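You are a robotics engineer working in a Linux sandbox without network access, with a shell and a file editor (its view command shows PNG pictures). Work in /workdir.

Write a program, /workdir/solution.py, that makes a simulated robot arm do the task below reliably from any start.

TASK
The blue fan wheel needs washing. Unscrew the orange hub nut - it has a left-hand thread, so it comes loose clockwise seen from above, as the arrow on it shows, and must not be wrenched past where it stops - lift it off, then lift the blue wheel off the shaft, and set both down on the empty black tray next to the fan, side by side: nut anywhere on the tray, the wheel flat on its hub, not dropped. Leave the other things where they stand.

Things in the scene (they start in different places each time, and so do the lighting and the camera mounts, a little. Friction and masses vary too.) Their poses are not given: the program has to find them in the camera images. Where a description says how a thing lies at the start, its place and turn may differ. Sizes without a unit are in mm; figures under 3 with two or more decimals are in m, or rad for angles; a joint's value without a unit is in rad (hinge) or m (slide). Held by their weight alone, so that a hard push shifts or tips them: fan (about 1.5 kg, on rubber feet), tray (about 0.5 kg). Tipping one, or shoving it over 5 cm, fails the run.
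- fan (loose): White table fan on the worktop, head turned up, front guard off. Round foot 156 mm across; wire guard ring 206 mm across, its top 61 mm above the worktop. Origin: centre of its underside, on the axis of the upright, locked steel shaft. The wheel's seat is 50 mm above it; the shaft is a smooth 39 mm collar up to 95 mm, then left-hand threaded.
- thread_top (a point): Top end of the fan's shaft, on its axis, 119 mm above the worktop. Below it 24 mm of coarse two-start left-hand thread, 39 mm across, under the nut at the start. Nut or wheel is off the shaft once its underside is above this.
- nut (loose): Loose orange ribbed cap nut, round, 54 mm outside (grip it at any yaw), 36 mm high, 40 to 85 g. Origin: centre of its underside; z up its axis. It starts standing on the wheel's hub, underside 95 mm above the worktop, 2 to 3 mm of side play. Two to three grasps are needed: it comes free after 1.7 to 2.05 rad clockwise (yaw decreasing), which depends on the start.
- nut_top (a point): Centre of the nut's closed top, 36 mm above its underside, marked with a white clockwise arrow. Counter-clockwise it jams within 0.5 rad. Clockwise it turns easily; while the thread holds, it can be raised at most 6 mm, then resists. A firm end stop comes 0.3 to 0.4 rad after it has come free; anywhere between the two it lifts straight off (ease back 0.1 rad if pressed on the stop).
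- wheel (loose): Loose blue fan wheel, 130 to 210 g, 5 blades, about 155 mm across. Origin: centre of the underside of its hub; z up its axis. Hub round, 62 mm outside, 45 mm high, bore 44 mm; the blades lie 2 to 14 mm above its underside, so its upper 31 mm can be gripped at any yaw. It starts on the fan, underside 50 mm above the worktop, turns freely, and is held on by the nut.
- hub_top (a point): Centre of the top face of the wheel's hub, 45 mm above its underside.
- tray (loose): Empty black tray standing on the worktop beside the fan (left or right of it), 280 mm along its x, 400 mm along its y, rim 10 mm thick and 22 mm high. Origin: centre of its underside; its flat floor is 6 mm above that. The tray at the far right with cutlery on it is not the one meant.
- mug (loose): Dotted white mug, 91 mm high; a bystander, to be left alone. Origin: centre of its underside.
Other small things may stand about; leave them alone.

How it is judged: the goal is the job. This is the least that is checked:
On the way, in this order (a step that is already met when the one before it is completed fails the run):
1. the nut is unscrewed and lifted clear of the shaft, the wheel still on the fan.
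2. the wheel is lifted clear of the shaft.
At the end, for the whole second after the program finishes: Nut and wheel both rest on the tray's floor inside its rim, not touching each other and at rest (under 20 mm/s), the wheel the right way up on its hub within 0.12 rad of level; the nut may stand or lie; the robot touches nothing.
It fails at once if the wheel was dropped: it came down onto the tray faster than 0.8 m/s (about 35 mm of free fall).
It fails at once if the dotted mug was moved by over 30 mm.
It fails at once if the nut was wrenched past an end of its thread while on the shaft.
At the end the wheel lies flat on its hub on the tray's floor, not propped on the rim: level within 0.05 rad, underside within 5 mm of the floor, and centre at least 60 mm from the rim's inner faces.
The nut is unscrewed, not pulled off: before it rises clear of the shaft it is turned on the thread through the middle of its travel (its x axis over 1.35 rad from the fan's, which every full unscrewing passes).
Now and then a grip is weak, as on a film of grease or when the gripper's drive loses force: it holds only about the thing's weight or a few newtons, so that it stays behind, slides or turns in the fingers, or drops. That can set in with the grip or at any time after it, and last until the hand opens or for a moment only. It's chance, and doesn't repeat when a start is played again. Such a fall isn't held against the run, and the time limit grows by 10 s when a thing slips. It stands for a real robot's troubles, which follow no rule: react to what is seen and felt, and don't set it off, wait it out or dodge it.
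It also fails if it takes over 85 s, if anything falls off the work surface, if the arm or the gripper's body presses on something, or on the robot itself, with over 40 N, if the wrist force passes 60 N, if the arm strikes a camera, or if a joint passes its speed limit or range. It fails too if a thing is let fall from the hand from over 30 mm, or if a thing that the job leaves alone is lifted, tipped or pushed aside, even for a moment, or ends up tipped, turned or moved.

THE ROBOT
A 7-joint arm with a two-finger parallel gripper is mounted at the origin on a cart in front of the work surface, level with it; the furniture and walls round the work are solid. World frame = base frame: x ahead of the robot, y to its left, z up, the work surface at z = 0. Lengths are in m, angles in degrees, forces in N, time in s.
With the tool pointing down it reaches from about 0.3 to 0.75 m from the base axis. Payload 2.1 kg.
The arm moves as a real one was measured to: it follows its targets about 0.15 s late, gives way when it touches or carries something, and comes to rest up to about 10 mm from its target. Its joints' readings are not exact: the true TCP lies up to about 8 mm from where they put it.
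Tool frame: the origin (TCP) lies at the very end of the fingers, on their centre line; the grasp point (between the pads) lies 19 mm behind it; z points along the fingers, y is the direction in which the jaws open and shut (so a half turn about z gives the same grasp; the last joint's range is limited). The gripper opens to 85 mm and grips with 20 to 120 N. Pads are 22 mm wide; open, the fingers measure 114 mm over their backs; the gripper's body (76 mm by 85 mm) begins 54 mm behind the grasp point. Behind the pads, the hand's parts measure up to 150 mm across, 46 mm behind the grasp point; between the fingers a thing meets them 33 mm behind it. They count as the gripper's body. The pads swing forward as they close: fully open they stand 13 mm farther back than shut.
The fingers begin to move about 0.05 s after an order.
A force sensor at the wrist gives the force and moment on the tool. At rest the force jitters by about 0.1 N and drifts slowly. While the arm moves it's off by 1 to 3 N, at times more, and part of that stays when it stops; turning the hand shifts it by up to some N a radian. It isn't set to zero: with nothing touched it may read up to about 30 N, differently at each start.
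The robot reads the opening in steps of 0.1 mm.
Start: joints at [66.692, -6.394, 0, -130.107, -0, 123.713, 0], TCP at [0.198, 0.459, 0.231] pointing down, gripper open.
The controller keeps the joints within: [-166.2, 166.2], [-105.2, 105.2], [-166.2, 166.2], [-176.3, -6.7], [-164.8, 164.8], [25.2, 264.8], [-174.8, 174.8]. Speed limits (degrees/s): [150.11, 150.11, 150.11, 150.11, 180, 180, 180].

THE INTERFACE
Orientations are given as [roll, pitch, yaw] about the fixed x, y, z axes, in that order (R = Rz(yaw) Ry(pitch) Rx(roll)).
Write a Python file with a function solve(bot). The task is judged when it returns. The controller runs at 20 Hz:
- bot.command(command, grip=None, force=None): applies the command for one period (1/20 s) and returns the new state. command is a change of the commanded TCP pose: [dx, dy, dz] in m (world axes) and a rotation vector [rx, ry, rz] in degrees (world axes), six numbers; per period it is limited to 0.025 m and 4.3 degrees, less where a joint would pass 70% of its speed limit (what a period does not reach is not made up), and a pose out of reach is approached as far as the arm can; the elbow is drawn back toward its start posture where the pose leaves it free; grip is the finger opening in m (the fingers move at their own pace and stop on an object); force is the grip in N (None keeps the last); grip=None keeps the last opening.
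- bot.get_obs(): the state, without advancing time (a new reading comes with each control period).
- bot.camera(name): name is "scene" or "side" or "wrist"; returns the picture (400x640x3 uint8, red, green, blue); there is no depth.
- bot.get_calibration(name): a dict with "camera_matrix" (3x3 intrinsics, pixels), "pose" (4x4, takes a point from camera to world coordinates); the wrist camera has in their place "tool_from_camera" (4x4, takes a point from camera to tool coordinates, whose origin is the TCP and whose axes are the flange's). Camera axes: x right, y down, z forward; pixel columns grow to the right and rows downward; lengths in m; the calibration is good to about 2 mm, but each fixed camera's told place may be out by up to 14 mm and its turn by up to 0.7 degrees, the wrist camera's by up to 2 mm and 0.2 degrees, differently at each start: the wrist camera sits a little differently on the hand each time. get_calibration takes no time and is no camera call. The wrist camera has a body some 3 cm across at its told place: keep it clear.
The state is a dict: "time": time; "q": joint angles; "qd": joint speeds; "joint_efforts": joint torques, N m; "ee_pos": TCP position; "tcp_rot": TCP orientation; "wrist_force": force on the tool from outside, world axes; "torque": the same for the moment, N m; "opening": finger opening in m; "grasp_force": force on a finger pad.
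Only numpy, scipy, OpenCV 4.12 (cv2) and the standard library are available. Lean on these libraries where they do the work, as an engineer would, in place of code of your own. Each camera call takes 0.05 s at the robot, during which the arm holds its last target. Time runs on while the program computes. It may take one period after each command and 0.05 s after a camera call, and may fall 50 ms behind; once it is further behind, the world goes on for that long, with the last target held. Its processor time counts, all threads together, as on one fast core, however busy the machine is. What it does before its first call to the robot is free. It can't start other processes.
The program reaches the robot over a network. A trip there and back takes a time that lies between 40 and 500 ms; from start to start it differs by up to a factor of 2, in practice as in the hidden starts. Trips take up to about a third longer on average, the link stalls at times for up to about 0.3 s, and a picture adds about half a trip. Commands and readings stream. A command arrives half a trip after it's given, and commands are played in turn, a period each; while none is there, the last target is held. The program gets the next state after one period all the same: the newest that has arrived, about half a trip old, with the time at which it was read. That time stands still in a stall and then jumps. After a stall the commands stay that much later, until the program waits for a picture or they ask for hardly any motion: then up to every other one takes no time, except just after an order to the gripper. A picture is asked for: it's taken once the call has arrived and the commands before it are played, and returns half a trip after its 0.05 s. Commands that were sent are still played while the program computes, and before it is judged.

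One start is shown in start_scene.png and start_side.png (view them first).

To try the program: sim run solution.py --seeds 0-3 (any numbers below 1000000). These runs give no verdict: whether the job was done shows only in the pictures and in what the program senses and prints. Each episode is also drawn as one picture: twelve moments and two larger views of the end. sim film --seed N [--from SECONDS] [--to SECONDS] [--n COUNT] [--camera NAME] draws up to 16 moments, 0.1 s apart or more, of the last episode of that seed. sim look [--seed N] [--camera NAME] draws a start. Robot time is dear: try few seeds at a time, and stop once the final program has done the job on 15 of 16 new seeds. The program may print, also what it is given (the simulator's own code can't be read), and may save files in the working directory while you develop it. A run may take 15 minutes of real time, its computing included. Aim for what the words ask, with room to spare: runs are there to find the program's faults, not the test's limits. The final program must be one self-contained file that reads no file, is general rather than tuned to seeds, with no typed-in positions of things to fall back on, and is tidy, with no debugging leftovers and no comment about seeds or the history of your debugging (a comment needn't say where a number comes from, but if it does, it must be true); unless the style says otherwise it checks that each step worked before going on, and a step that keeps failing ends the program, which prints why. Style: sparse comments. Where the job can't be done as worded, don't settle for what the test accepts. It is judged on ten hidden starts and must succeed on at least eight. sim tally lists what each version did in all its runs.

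View /workdir/start_scene.png

View /workdir/start_side.png

```bash
cd /workdir; ls -la; sim --help; sim run --help; sim look --help; sim film --help; nproc; python3 -V
```

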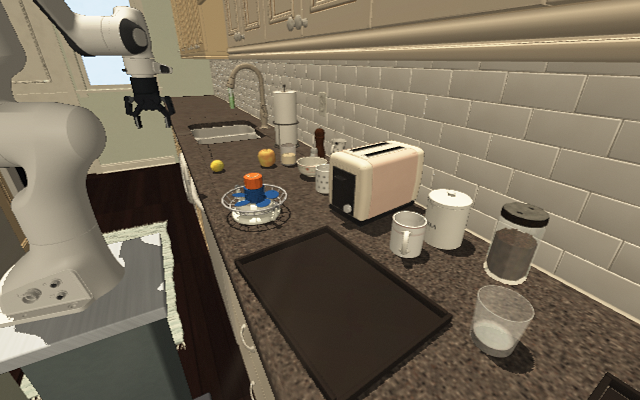

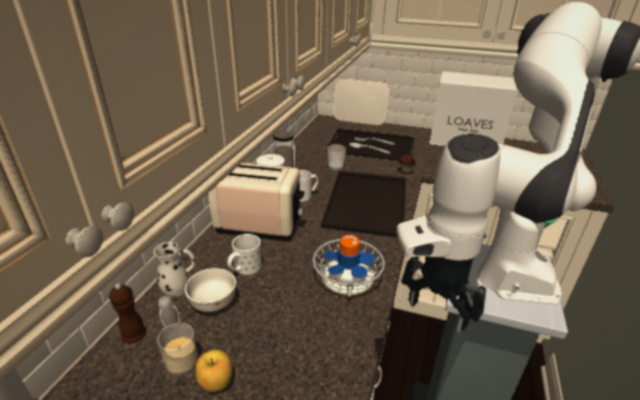

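```text
total 724
drwxr-xr-x  3 agent agent   4096 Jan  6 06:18 .
drwxr-xr-x 23 root  root    4096 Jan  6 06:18 ..
drwxr-xr-x  2 agent agent   4096 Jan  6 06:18 pics
-rw-r--r--  1 agent agent 393456 Jan  1  1970 start_scene.png
-rw-r--r--  1 agent agent 330935 Jan  1  1970 start_side.png
usage: sim [-h] {run,look,film,tally} ...

positional arguments:
  {run,look,film,tally}

options:
  -h, --help            show this help message and exit
usage: sim run [-h] [--seeds SEEDS] [--film] program

positional arguments:
  program

options:
  -h, --help     show this help message and exit
  --seeds SEEDS
  --film
usage: sim look [-h] [--seed SEED] [--camera CAMERA]

options:
  -h, --help       show this help message and exit
  --seed SEED
  --camera CAMERA
usage: sim film [-h] [--seed SEED] [--from START] [--to STOP] [--n N]
                [--camera CAMERA]

options:
  -h, --help       show this help message and exit
  --seed SEED
  --from START
  --to STOP
  --n N
  --camera CAMERA
4
Python 3.13.15
```

```bash
cd /workdir; for s in 0 1 2 3 4 5; do sim look --seed $s; done; sim look --seed 0 --camera wrist; ls pics; sim tally
```

```text
picture: /workdir/pics/look_1.png
picture: /workdir/pics/look_2.png
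picture: /workdir/pics/look_3.png
picture: /workdir/pics/look_4.png
picture: /workdir/pics/look_5.png
picture: /workdir/pics/look_6.png
picture: /workdir/pics/look_7.png
look_1.png
look_2.png
look_3.png
look_4.png
look_5.png
look_6.png
look_7.png
no runs yet
```

```bash
cd /workdir; python3 -c "
import cv2,numpy as np
ims=[cv2.imread(f'pics/look_{i}.png') for i in range(1,8)]
print([i.shape for i in ims])
cv2.imwrite('m.png',np.vstack([np.hstack(ims[i:i+2]) for i in (0,2,4)]))"
```

View /workdir/m.png

View /workdir/pics/look_7.png

```text
[(400, 640, 3), (400, 640, 3), (400, 640, 3), (400, 640, 3), (400, 640, 3), (400, 640, 3), (400, 640, 3)]
```

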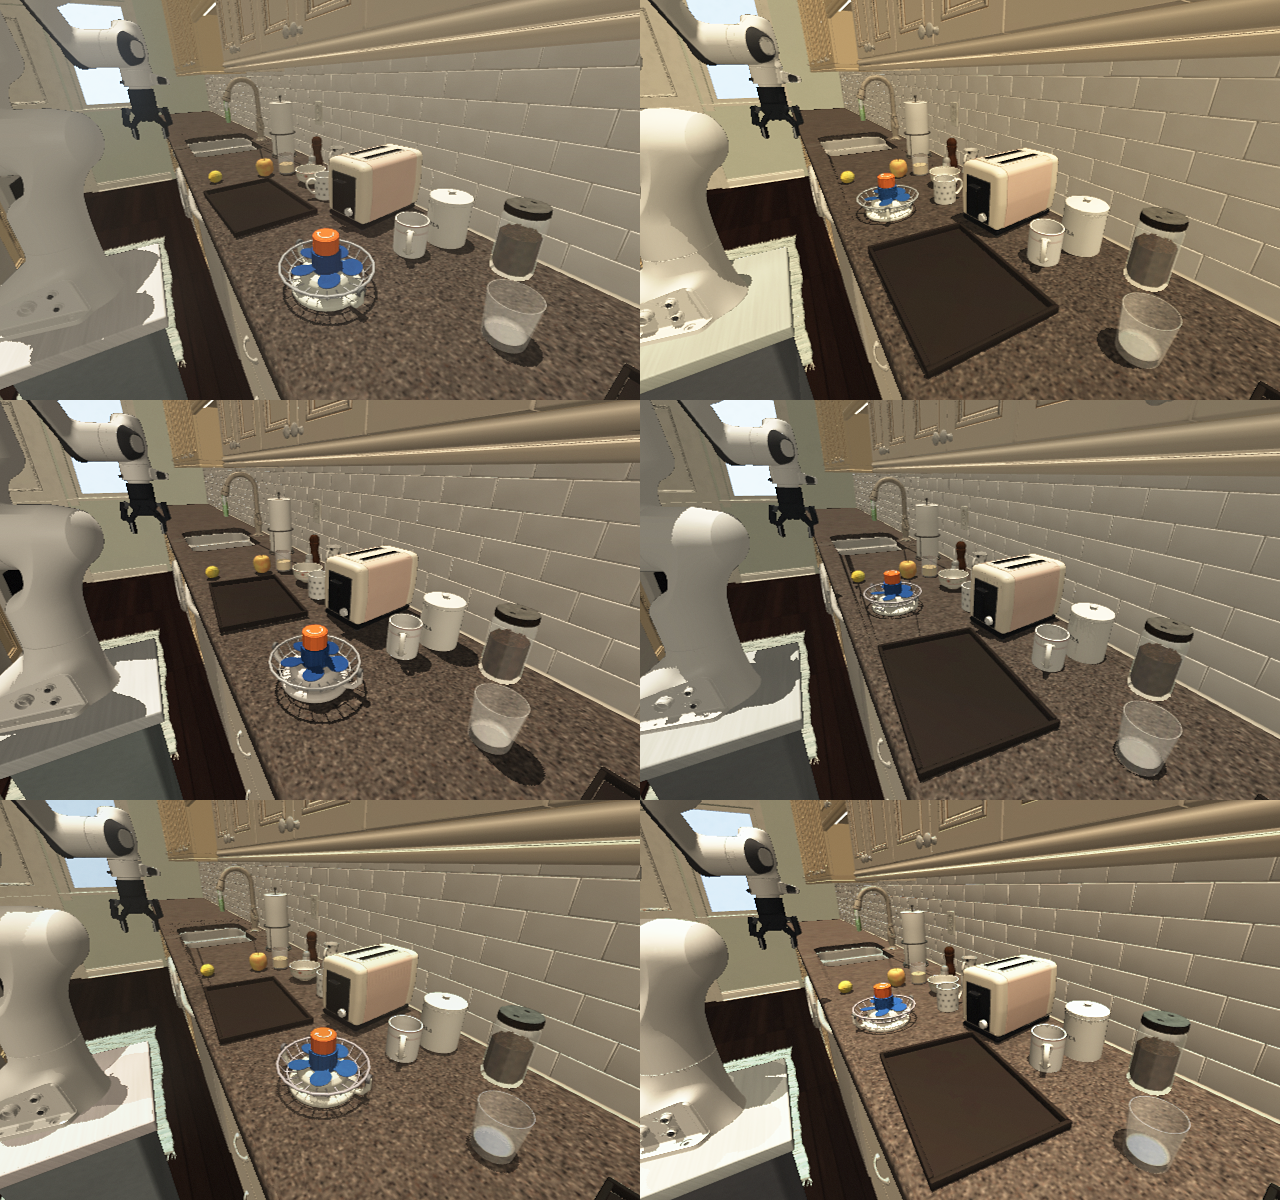

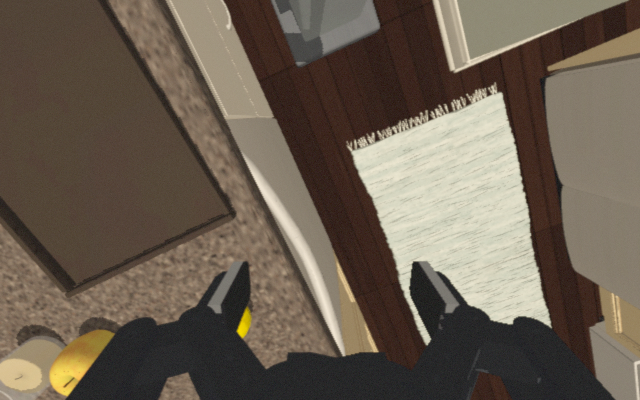

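```bash
cd /workdir; mkdir -p d; cat > probe.py <<'E'
import numpy as np, cv2, pickle, time
np.set_printoptions(precision=4,suppress=True)
def solve(bot):
    o=bot.get_obs(); print(o)
    D={}
    for n in ('scene','side','wrist'):
        c=bot.get_calibration(n); print(n,c)
        D[n]=(bot.camera(n),c); print(bot.get_obs()['time'])
    for i in range(3): print(bot.command([0]*6)['time'])
    pickle.dump(D,open('d/p%d.pkl'%(time.time()*10%1e6),'wb'))
E
sim run probe.py --seeds 0-1; ls d pics
```

```text
seed 0: ran (2.03 s)
  peaks (forces smoothed over 0.04 s; joint_speed as a share of its limit): {'wrist_N': 0.04, 'joint_speed': 0.0}
  printed:
    {'time': 0.0, 'q': array([  66.6909,   -6.4351,    0.0027, -130.1579,   -0.    ,  123.7028,
              0.0026]), 'qd': array([-0.0989, -0.0281, -0.0802,  0.0033,  0.0602,  0.13  ,  0.0243]), 'joint_efforts': array([ -0.0176, -26.7326,  -0.0899,  22.9208,   0.6604,   2.4233,
            -0.0122]), 'ee_pos': array([0.1977, 0.4589, 0.2313]), 'tcp_rot': array([179.9997,   0.0201,  66.6909]), 'wrist_force': array([  3.7639,   7.3184, -12.2638]), 'torque': array([ 0.1756, -0.2287, -0.0846]), 'grasp_force': 0.0, 'opening': 0.085386}
    scene {'camera_matrix': array([[288.574 ,   0.    , 318.1372],
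           [  0.    , 288.574 , 198.3534],
           [  0.    ,   0.    ,   1.    ]]), 'pose': array([[ 0.8668, -0.2223,  0.4463,  0.2064],
           [-0.4974, -0.3224,  0.8054, -0.6951],
           [-0.0351, -0.9201, -0.39  ,  0.4358],
           [ 0.    ,  0.    ,  0.    ,  1.    ]])}
    0.1417
    side {'camera_matrix': array([[410.9112,   0.    , 318.2522],
           [  0.    , 410.9112, 204.8352],
           [  0.    ,   0.    ,   1.    ]]), 'pose': array([[-0.947 , -0.1673,  0.2743,  0.2196],
           [-0.3212,  0.514 , -0.7954,  1.0457],
           [-0.0079, -0.8413, -0.5405,  0.811 ],
           [ 0.    ,  0.    ,  0.    ,  1.    ]])}
    0.3167
    wrist {'camera_matrix': array([[278.0518,   0.    , 321.1902],
           [  0.    , 278.0518, 205.5749],
           [  0.    ,   0.    ,   1.    ]]), 'tool_from_camera': array([[-0.0001,  0.9493,  0.3143, -0.0815],
           [-1.    , -0.0001,  0.0001,  0.0048],
           [ 0.0001, -0.3143,  0.9493, -0.1414],
           [ 0.    ,  0.    ,  0.    ,  1.    ]])}
    0.5
    0.55
    0.6
    0.65
seed 1: ran (2.06 s)
  peaks (forces smoothed over 0.04 s; joint_speed as a share of its limit): {'wrist_N': 0.04, 'joint_speed': 0.0}
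  printed:
    {'time': 0.0, 'q': array([  66.6926,   -6.4335,    0.0003, -130.1596,    0.0005,  123.7073,
             -0.0007]), 'qd': array([-0.085 ,  0.0072,  0.1011,  0.0855,  0.0721,  0.0578,  0.0516]), 'joint_efforts': array([ -0.0152, -26.7143,  -0.0811,  22.9426,   0.6767,   2.4303,
            -0.0125]), 'ee_pos': array([0.1977, 0.4589, 0.2312]), 'tcp_rot': array([-179.9996,    0.0188,   66.6933]), 'wrist_force': array([ 1.1131, -6.9168, -3.1608]), 'torque': array([-0.0741,  0.0186, -0.0842]), 'grasp_force': 0.0, 'opening': 0.085386}
    scene {'camera_matrix': array([[288.574 ,   0.    , 318.1372],
           [  0.    , 288.574 , 198.3534],
           [  0.    ,   0.    ,   1.    ]]), 'pose': array([[ 0.8661, -0.1987,  0.4587,  0.2261],
           [-0.4999, -0.3385,  0.7972, -0.6744],
           [-0.0031, -0.9198, -0.3925,  0.4309],
           [ 0.    ,  0.    ,  0.    ,  1.    ]])}
    0.1417
    side {'camera_matrix': array([[410.9112,   0.    , 318.2522],
           [  0.    , 410.9112, 204.8352],
           [  0.    ,   0.    ,   1.    ]]), 'pose': array([[-0.9534, -0.1636,  0.2534,  0.2374],
           [-0.3016,  0.5266, -0.7948,  1.0499],
           [-0.0034, -0.8342, -0.5514,  0.8352],
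           [ 0.    ,  0.    ,  0.    ,  1.    ]])}
    0.3333
    wrist {'camera_matrix': array([[278.0518,   0.    , 321.1902],
           [  0.    , 278.0518, 205.5749],
           [  0.    ,   0.    ,   1.    ]]), 'tool_from_camera': array([[-0.0001,  0.9493,  0.3143, -0.0815],
           [-1.    , -0.0001,  0.0001,  0.0048],
           [ 0.0001, -0.3143,  0.9493, -0.1414],
           [ 0.    ,  0.    ,  0.    ,  1.    ]])}
    0.5167
    0.5667
    0.6167
    0.6667
seed 0 drawn, picture: /workdir/pics/film_2_0.png
seed 1 drawn, picture: /workdir/pics/film_2_1.png
2 run
d:
p164198.pkl
p164199.pkl

pics:
film_2_0.png
film_2_1.png
look_1.png
look_2.png
look_3.png
look_4.png
look_5.png
look_6.png
look_7.png
```

```bash
cd /workdir; cat > a.py <<'E'
import pickle,glob,cv2,numpy as np
for k,f in enumerate(sorted(glob.glob('d/p*.pkl'))):
    D=pickle.load(open(f,'rb'))
    out=[]
    for n in ('scene','side'):
        im,c=D[n];K=c['camera_matrix'];T=np.linalg.inv(c['pose'])
        A=np.array([[0,-.002,1.0],[-.002,0,0.8],[0,0,1]])
        H=K@T[:3][:,[0,1,3]]@A
        out.append(cv2.warpPerspective(im,H,(800,400),flags=cv2.WARP_INVERSE_MAP|cv2.INTER_LINEAR))
    big=np.hstack([cv2.resize(D[n][0],None,fx=1.25,fy=1.25) for n in ('scene','side')])
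    cv2.imwrite(f'm{k}.png',np.vstack([big,np.hstack(out)])[...,::-1])
E
python3 a.py
```

View /workdir/m0.png

View /workdir/m1.png

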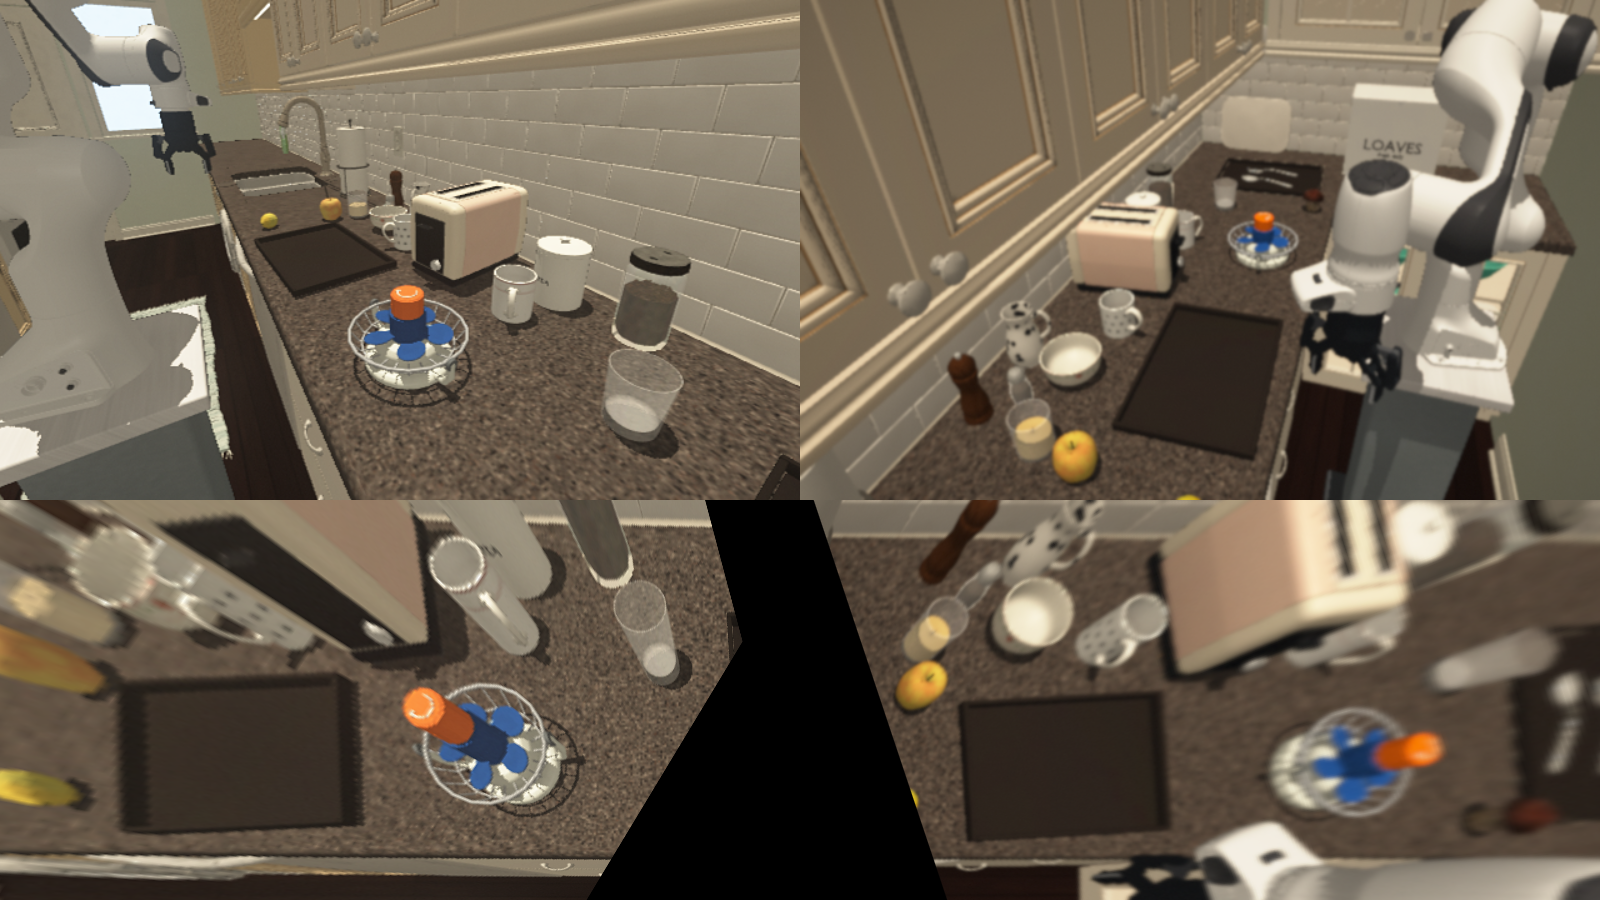

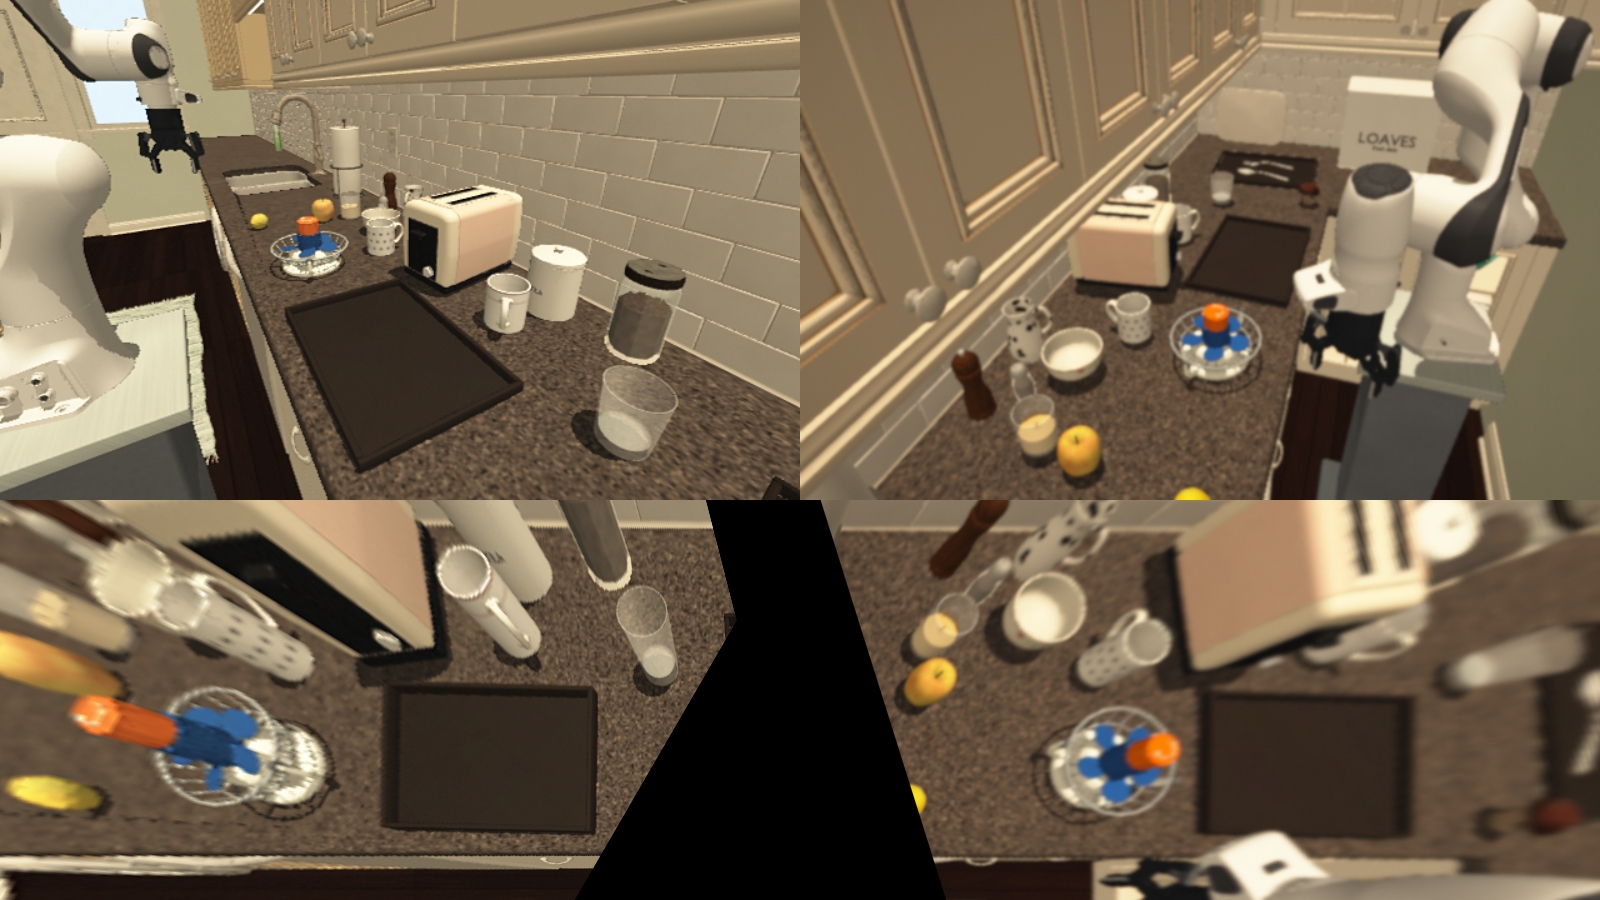

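```bash
cd /workdir; cat > rec.py <<'E'

import pickle as _pk
class _Rec:
    def __init__(s,b): s.b=b; s.log=[]; s.pics=[]
    def command(s,c,grip=None,force=None):
        o=s.b.command(c,grip=grip,force=force); s.log.append((np.array(c,float),grip,force,o)); return o
    def get_obs(s): return s.b.get_obs()
    def get_calibration(s,n): return s.b.get_calibration(n)
    def camera(s,n):
        im=s.b.camera(n); s.pics.append((n,im,s.b.get_obs(),len(s.log))); return im
_solve=solve
def solve(bot):
    r=_Rec(bot)
    try: _solve(r)
    finally:
        cal={n:bot.get_calibration(n) for n in('scene','side','wrist')}
        tag='%08d'%(abs(cal['scene']['pose'][0,3])*1e8)
        print('tag',tag)
        _pk.dump(dict(log=r.log,pics=r.pics,cal=cal),open('d/r%s.pkl'%tag,'wb'))
E
cat > p2.py <<'E'
import numpy as np, cv2
from scipy.spatial.transform import Rotation as Rot
np.set_printoptions(precision=4,suppress=True)
def solve(bot):
    o=bot.get_obs(); S=dict(p=o['ee_pos'].copy(),y=o['tcp_rot'][2])
    def move(p,y,T):
        n=int(T*20); p0,y0=S['p'].copy(),S['y']; l=0
        for i in range(1,n+1):
            t=i/n; s=t*t*(3-2*t); bot.command([*((np.array(p)-p0)*(s-l)),0,0,(y-y0)*(s-l)]); l=s
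        S['p']=np.array(p,float);S['y']=y
    def wait(T,**k):
        for i in range(int(T*20)): o=bot.command([0]*6,**k)
        print(round(o['time'],2),S['p'],S['y'],(o['ee_pos']-S['p'])*1e3,o['tcp_rot'],o['wrist_force'],o['torque'])
        return o
    im=bot.camera('scene');c=bot.get_calibration('scene');bot.camera('side')
    h=cv2.cvtColor(im,cv2.COLOR_RGB2HSV)
    m=cv2.inRange(h,(4,170,110),(14,255,255))
    b=cv2.dilate(cv2.inRange(h,(100,120,40),(120,255,255)),np.ones((31,31),np.uint8))
    n,l,st,ce=cv2.connectedComponentsWithStats(m&b); u=ce[1+st[1:,4].argmax()]
    n,l,st,ce=cv2.connectedComponentsWithStats(m); u=ce[1+np.linalg.norm(ce[1:]-u,axis=1).argmin()]
    d=c['pose'][:3,:3]@np.linalg.solve(c['camera_matrix'],[*u,1]);C=c['pose'][:3,3]
    f=C+d*(0.113-C[2])/d[2];print(f)
    ty=-np.sign(f[1])*0.22
    move([0.44,ty,0.24],0,2.5);wait(1.);bot.camera('wrist')
    move([f[0],f[1],0.24],0,2);wait(1.);bot.camera('wrist')
    move([f[0],f[1],0.17],0,1);wait(1.);bot.camera('wrist')
    move([f[0],f[1],0.17],60,1);wait(1.);bot.camera('wrist')
    move([f[0],f[1],0.17],-60,2);wait(1.);bot.camera('wrist')
    move([f[0],f[1],0.15],60,2);wait(1.);bot.camera('wrist')
    for d in ([.002,0,0],[.002,0,0],[-.002,0,0],[-.002,0,0],[0,.002,0],[0,.002,0],[0,-.002,0],[0,-.002,0],[0,0,.002],[0,0,.002],[0,0,-.002],[0,0,-.002]):
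        move(S['p']+d,60,.1);wait(.6)
    move([f[0],f[1],0.17],60,.5)
    wait(1,grip=0.054);bot.camera('wrist');wait(1.,grip=0);bot.camera('wrist')
E
cat p2.py rec.py > dev.py; sim run dev.py --seeds 0-1
```

```text
seed 0: ran (30.54 s)
  peaks (forces smoothed over 0.04 s; joint_speed as a share of its limit): {'wrist_N': 1.03, 'joint_speed': 0.48}
  printed:
    [ 0.4708 -0.2424  0.113 ]
    3.82 [0.44 0.22 0.24] 0 [-0.8205  0.1416 -0.5215] [-179.46     -0.6365    0.8558] [  5.5194   5.7957 -12.3266] [ 0.1068 -0.1724 -0.0389]
    7.01 [ 0.4708 -0.2424  0.24  ] 0 [-0.191  -1.0611 -0.2134] [178.7931  -0.5805  -0.3795] [  5.4212   5.6805 -12.2004] [ 0.1472 -0.1568 -0.0325]
    9.19 [ 0.4708 -0.2424  0.17  ] 0 [-4.2407  0.7807  0.09  ] [179.6979   1.4072  -0.3671] [  5.4306   5.4946 -12.1798] [ 0.1091 -0.2053 -0.0494]
    11.38 [ 0.4708 -0.2424  0.17  ] 60 [-3.7043  1.7967 -0.2939] [-178.9043    0.6325   58.8916] [  3.9049   7.1522 -12.2449] [ 0.1373 -0.2411 -0.0883]
    14.55 [ 0.4708 -0.2424  0.17  ] -60 [-4.0366  0.9399 -0.3254] [178.9769   0.6909 -58.3479] [  4.7743   3.6366 -12.2533] [ 0.1126 -0.1778  0.014 ]
    17.74 [ 0.4708 -0.2424  0.15  ] 60 [-3.8156  2.7717  2.1754] [-178.9003    0.305    58.7586] [  3.9468   7.1939 -12.0886] [ 0.1251 -0.2371 -0.0922]
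    18.62 [ 0.4728 -0.2424  0.15  ] 60 [-5.2835  2.5343  1.947 ] [-179.0026    0.2972   58.7688] [  3.9827   7.1587 -12.2429] [ 0.1265 -0.2281 -0.0873]
    19.32 [ 0.4748 -0.2424  0.15  ] 60 [-6.6218  2.424   1.6082] [-179.1083    0.2852   58.7884] [  4.0824   7.2356 -12.1692] [ 0.125  -0.2347 -0.0814]
    20.02 [ 0.4728 -0.2424  0.15  ] 60 [-4.5844  2.4794  1.6117] [-179.109     0.2854   58.7979] [  4.0432   7.2185 -12.1164] [ 0.1255 -0.2419 -0.0881]
    20.73 [ 0.4708 -0.2424  0.15  ] 60 [-2.5903  2.4384  1.6334] [-179.1121    0.285    58.8017] [  4.0327   7.2505 -12.1167] [ 0.1184 -0.2325 -0.0785]
    21.43 [ 0.4708 -0.2404  0.15  ] 60 [-3.1931  0.7431  1.0619] [-179.0327    0.2923   58.8016] [  4.1484   7.2828 -12.125 ] [ 0.1293 -0.2427 -0.0862]
    22.12 [ 0.4708 -0.2384  0.15  ] 60 [-3.0459  0.318   0.5611] [-178.9637    0.2964   58.9629] [  4.0344   7.2019 -12.0615] [ 0.1302 -0.2341 -0.0818]
    22.82 [ 0.4708 -0.2404  0.15  ] 60 [-3.0107  2.326   0.5833] [-178.9676    0.2958   58.9658] [  4.079    7.4603 -12.2013] [ 0.1213 -0.2318 -0.0885]
    23.52 [ 0.4708 -0.2424  0.15  ] 60 [-3.4989  3.3835  0.5648] [-178.9661    0.305    58.8563] [  4.0129   7.4538 -12.1034] [ 0.1357 -0.2422 -0.0968]
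    24.23 [ 0.4708 -0.2424  0.152 ] 60 [-3.4938  3.3939 -1.4265] [-178.9678    0.3046   58.8572] [  4.0917   7.4276 -12.0493] [ 0.1272 -0.2431 -0.0809]
    24.93 [ 0.4708 -0.2424  0.154 ] 60 [-2.3541  2.7795 -2.3356] [-179.1185    0.2933   58.8518] [  3.9055   7.4714 -12.1832] [ 0.1259 -0.2366 -0.0863]
    25.62 [ 0.4708 -0.2424  0.152 ] 60 [-2.345   2.7746 -0.328 ] [-179.1188    0.2962   58.8549] [  3.9141   7.3758 -12.1661] [ 0.1247 -0.2309 -0.0859]
    26.32 [ 0.4708 -0.2424  0.15  ] 60 [-2.4011  2.8087  1.6233] [-179.1114    0.2953   58.852 ] [  3.885    7.4172 -12.172 ] [ 0.1346 -0.2417 -0.0821]
    27.82 [ 0.4708 -0.2424  0.17  ] 60 [ 4.8367 -0.8983 -3.3988] [179.3293   0.1925  58.8483] [  4.067    7.3354 -12.4199] [ 0.1475 -0.1951 -0.0772]
    29.02 [ 0.4708 -0.2424  0.17  ] 60 [ 4.8146 -0.89   -3.4272] [179.3338   0.1918  58.8468] [  4.1616   7.3905 -12.2806] [ 0.1546 -0.2037 -0.085 ]
    tag 20642665
seed 1: ran (30.6 s)
  peaks (forces smoothed over 0.04 s; joint_speed as a share of its limit): {'wrist_N': 1.14, 'joint_speed': 0.48}
  printed:
    [0.4684 0.2219 0.113 ]
    3.83 [ 0.44 -0.22  0.24] 0 [-3.4671  0.9629  0.7727] [179.4056   0.404   -0.3501] [-0.477  -6.8062 -3.3719] [ 0.0279  0.0248 -0.1088]
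    7.03 [0.4684 0.2219 0.24  ] 0 [-2.4342 -2.3134 -0.6319] [-179.9831   -0.0113    0.8009] [-0.5182 -6.9809 -3.1181] [ 0.0231  0.0196 -0.1196]
    9.22 [0.4684 0.2219 0.17  ] 0 [-4.4076 -0.5259  0.2557] [-179.7827    1.419     0.562 ] [-0.5101 -6.9752 -2.9757] [ 0.0093  0.0037 -0.114 ]
    11.41 [0.4684 0.2219 0.17  ] 60 [-4.2066  0.0218  0.3451] [-178.8788    0.6008   58.4153] [ 1.1248 -7.0495 -3.2449] [-0.0789  0.0092 -0.0983]
    14.59 [0.4684 0.2219 0.17  ] -60 [-3.6873 -1.0489  0.3361] [178.9456   0.6621 -58.7848] [-1.1998 -5.6289 -3.1154] [ 0.0538 -0.1049 -0.0509]
    17.78 [0.4684 0.2219 0.15  ] 60 [-4.5195 -0.2351  2.2474] [-178.9491    0.6018   58.4   ] [ 1.0518 -6.8959 -3.0365] [-0.0715  0.0078 -0.0943]
    18.68 [0.4704 0.2219 0.15  ] 60 [-5.9213  0.0508  2.0362] [-179.0115    0.5034   58.4459] [ 0.921  -7.061  -3.0968] [-0.0842  0.0048 -0.0895]
    19.38 [0.4724 0.2219 0.15  ] 60 [-7.3084  0.2961  1.7028] [-179.0727    0.4102   58.4892] [ 0.9338 -7.1981 -3.0276] [-0.0667  0.0095 -0.0899]
    20.07 [0.4704 0.2219 0.15  ] 60 [-5.2727  0.2163  1.6878] [-179.0719    0.4106   58.4846] [ 0.9108 -7.2004 -3.0861] [-0.0783  0.015  -0.0889]
    20.77 [0.4684 0.2219 0.15  ] 60 [-3.3059  0.2327  1.6899] [-179.0717    0.4127   58.4898] [ 0.9387 -7.1508 -3.0488] [-0.0832  0.0049 -0.0863]
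    21.48 [0.4684 0.2239 0.15  ] 60 [-3.7366 -0.8421  1.7011] [-179.073     0.4107   58.5996] [ 1.0966 -7.1036 -3.1166] [-0.0838  0.0076 -0.102 ]
    22.18 [0.4684 0.2259 0.15  ] 60 [-4.5311 -1.1928  1.6865] [-179.0714    0.4127   58.8019] [ 1.0291 -7.129  -3.2024] [-0.0773  0.0118 -0.0999]
    22.88 [0.4684 0.2239 0.15  ] 60 [-4.3319  0.383   1.6878] [-179.0729    0.4142   58.7545] [ 0.9953 -6.9944 -3.0079] [-0.0877  0.0081 -0.1029]
    23.57 [0.4684 0.2219 0.15  ] 60 [-3.5219  0.7001  1.6816] [-179.0857    0.4216   58.5522] [ 1.065  -7.0068 -3.0551] [-0.0875  0.0151 -0.0939]
    24.27 [0.4684 0.2219 0.152 ] 60 [-3.5195  0.6902 -0.3332] [-179.0834    0.4224   58.552 ] [ 1.035  -6.9905 -2.999 ] [-0.081   0.0071 -0.0913]
    24.98 [0.4684 0.2219 0.154 ] 60 [-3.5293  0.69   -2.3291] [-179.0829    0.4218   58.5486] [ 1.0169 -6.9437 -3.1838] [-0.0784 -0.0019 -0.0989]
    25.68 [0.4684 0.2219 0.152 ] 60 [-3.4993  0.6711 -0.3129] [-179.0844    0.4189   58.5454] [ 1.049  -6.9755 -3.1638] [-0.0692  0.0028 -0.0957]
    26.38 [0.4684 0.2219 0.15  ] 60 [-3.5275  0.6827  1.6856] [-179.0834    0.4231   58.5503] [ 1.0868 -6.9535 -3.1471] [-0.0811  0.0132 -0.0951]
    27.88 [0.4684 0.2219 0.17  ] 60 [ 3.7346  4.0665 -3.3677] [-179.9371   -0.8645   58.5543] [ 0.91   -7.0942 -3.4026] [-0.0954  0.0444 -0.1002]
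    29.07 [0.4684 0.2219 0.17  ] 60 [ 3.704   4.0757 -3.3924] [-179.9354   -0.8612   58.5557] [ 1.0212 -7.0485 -3.3208] [-0.1062  0.0445 -0.0817]
    tag 22605867
seed 0 drawn, picture: /workdir/pics/film_4_0.png
seed 1 drawn, picture: /workdir/pics/film_4_1.png
2 run
```

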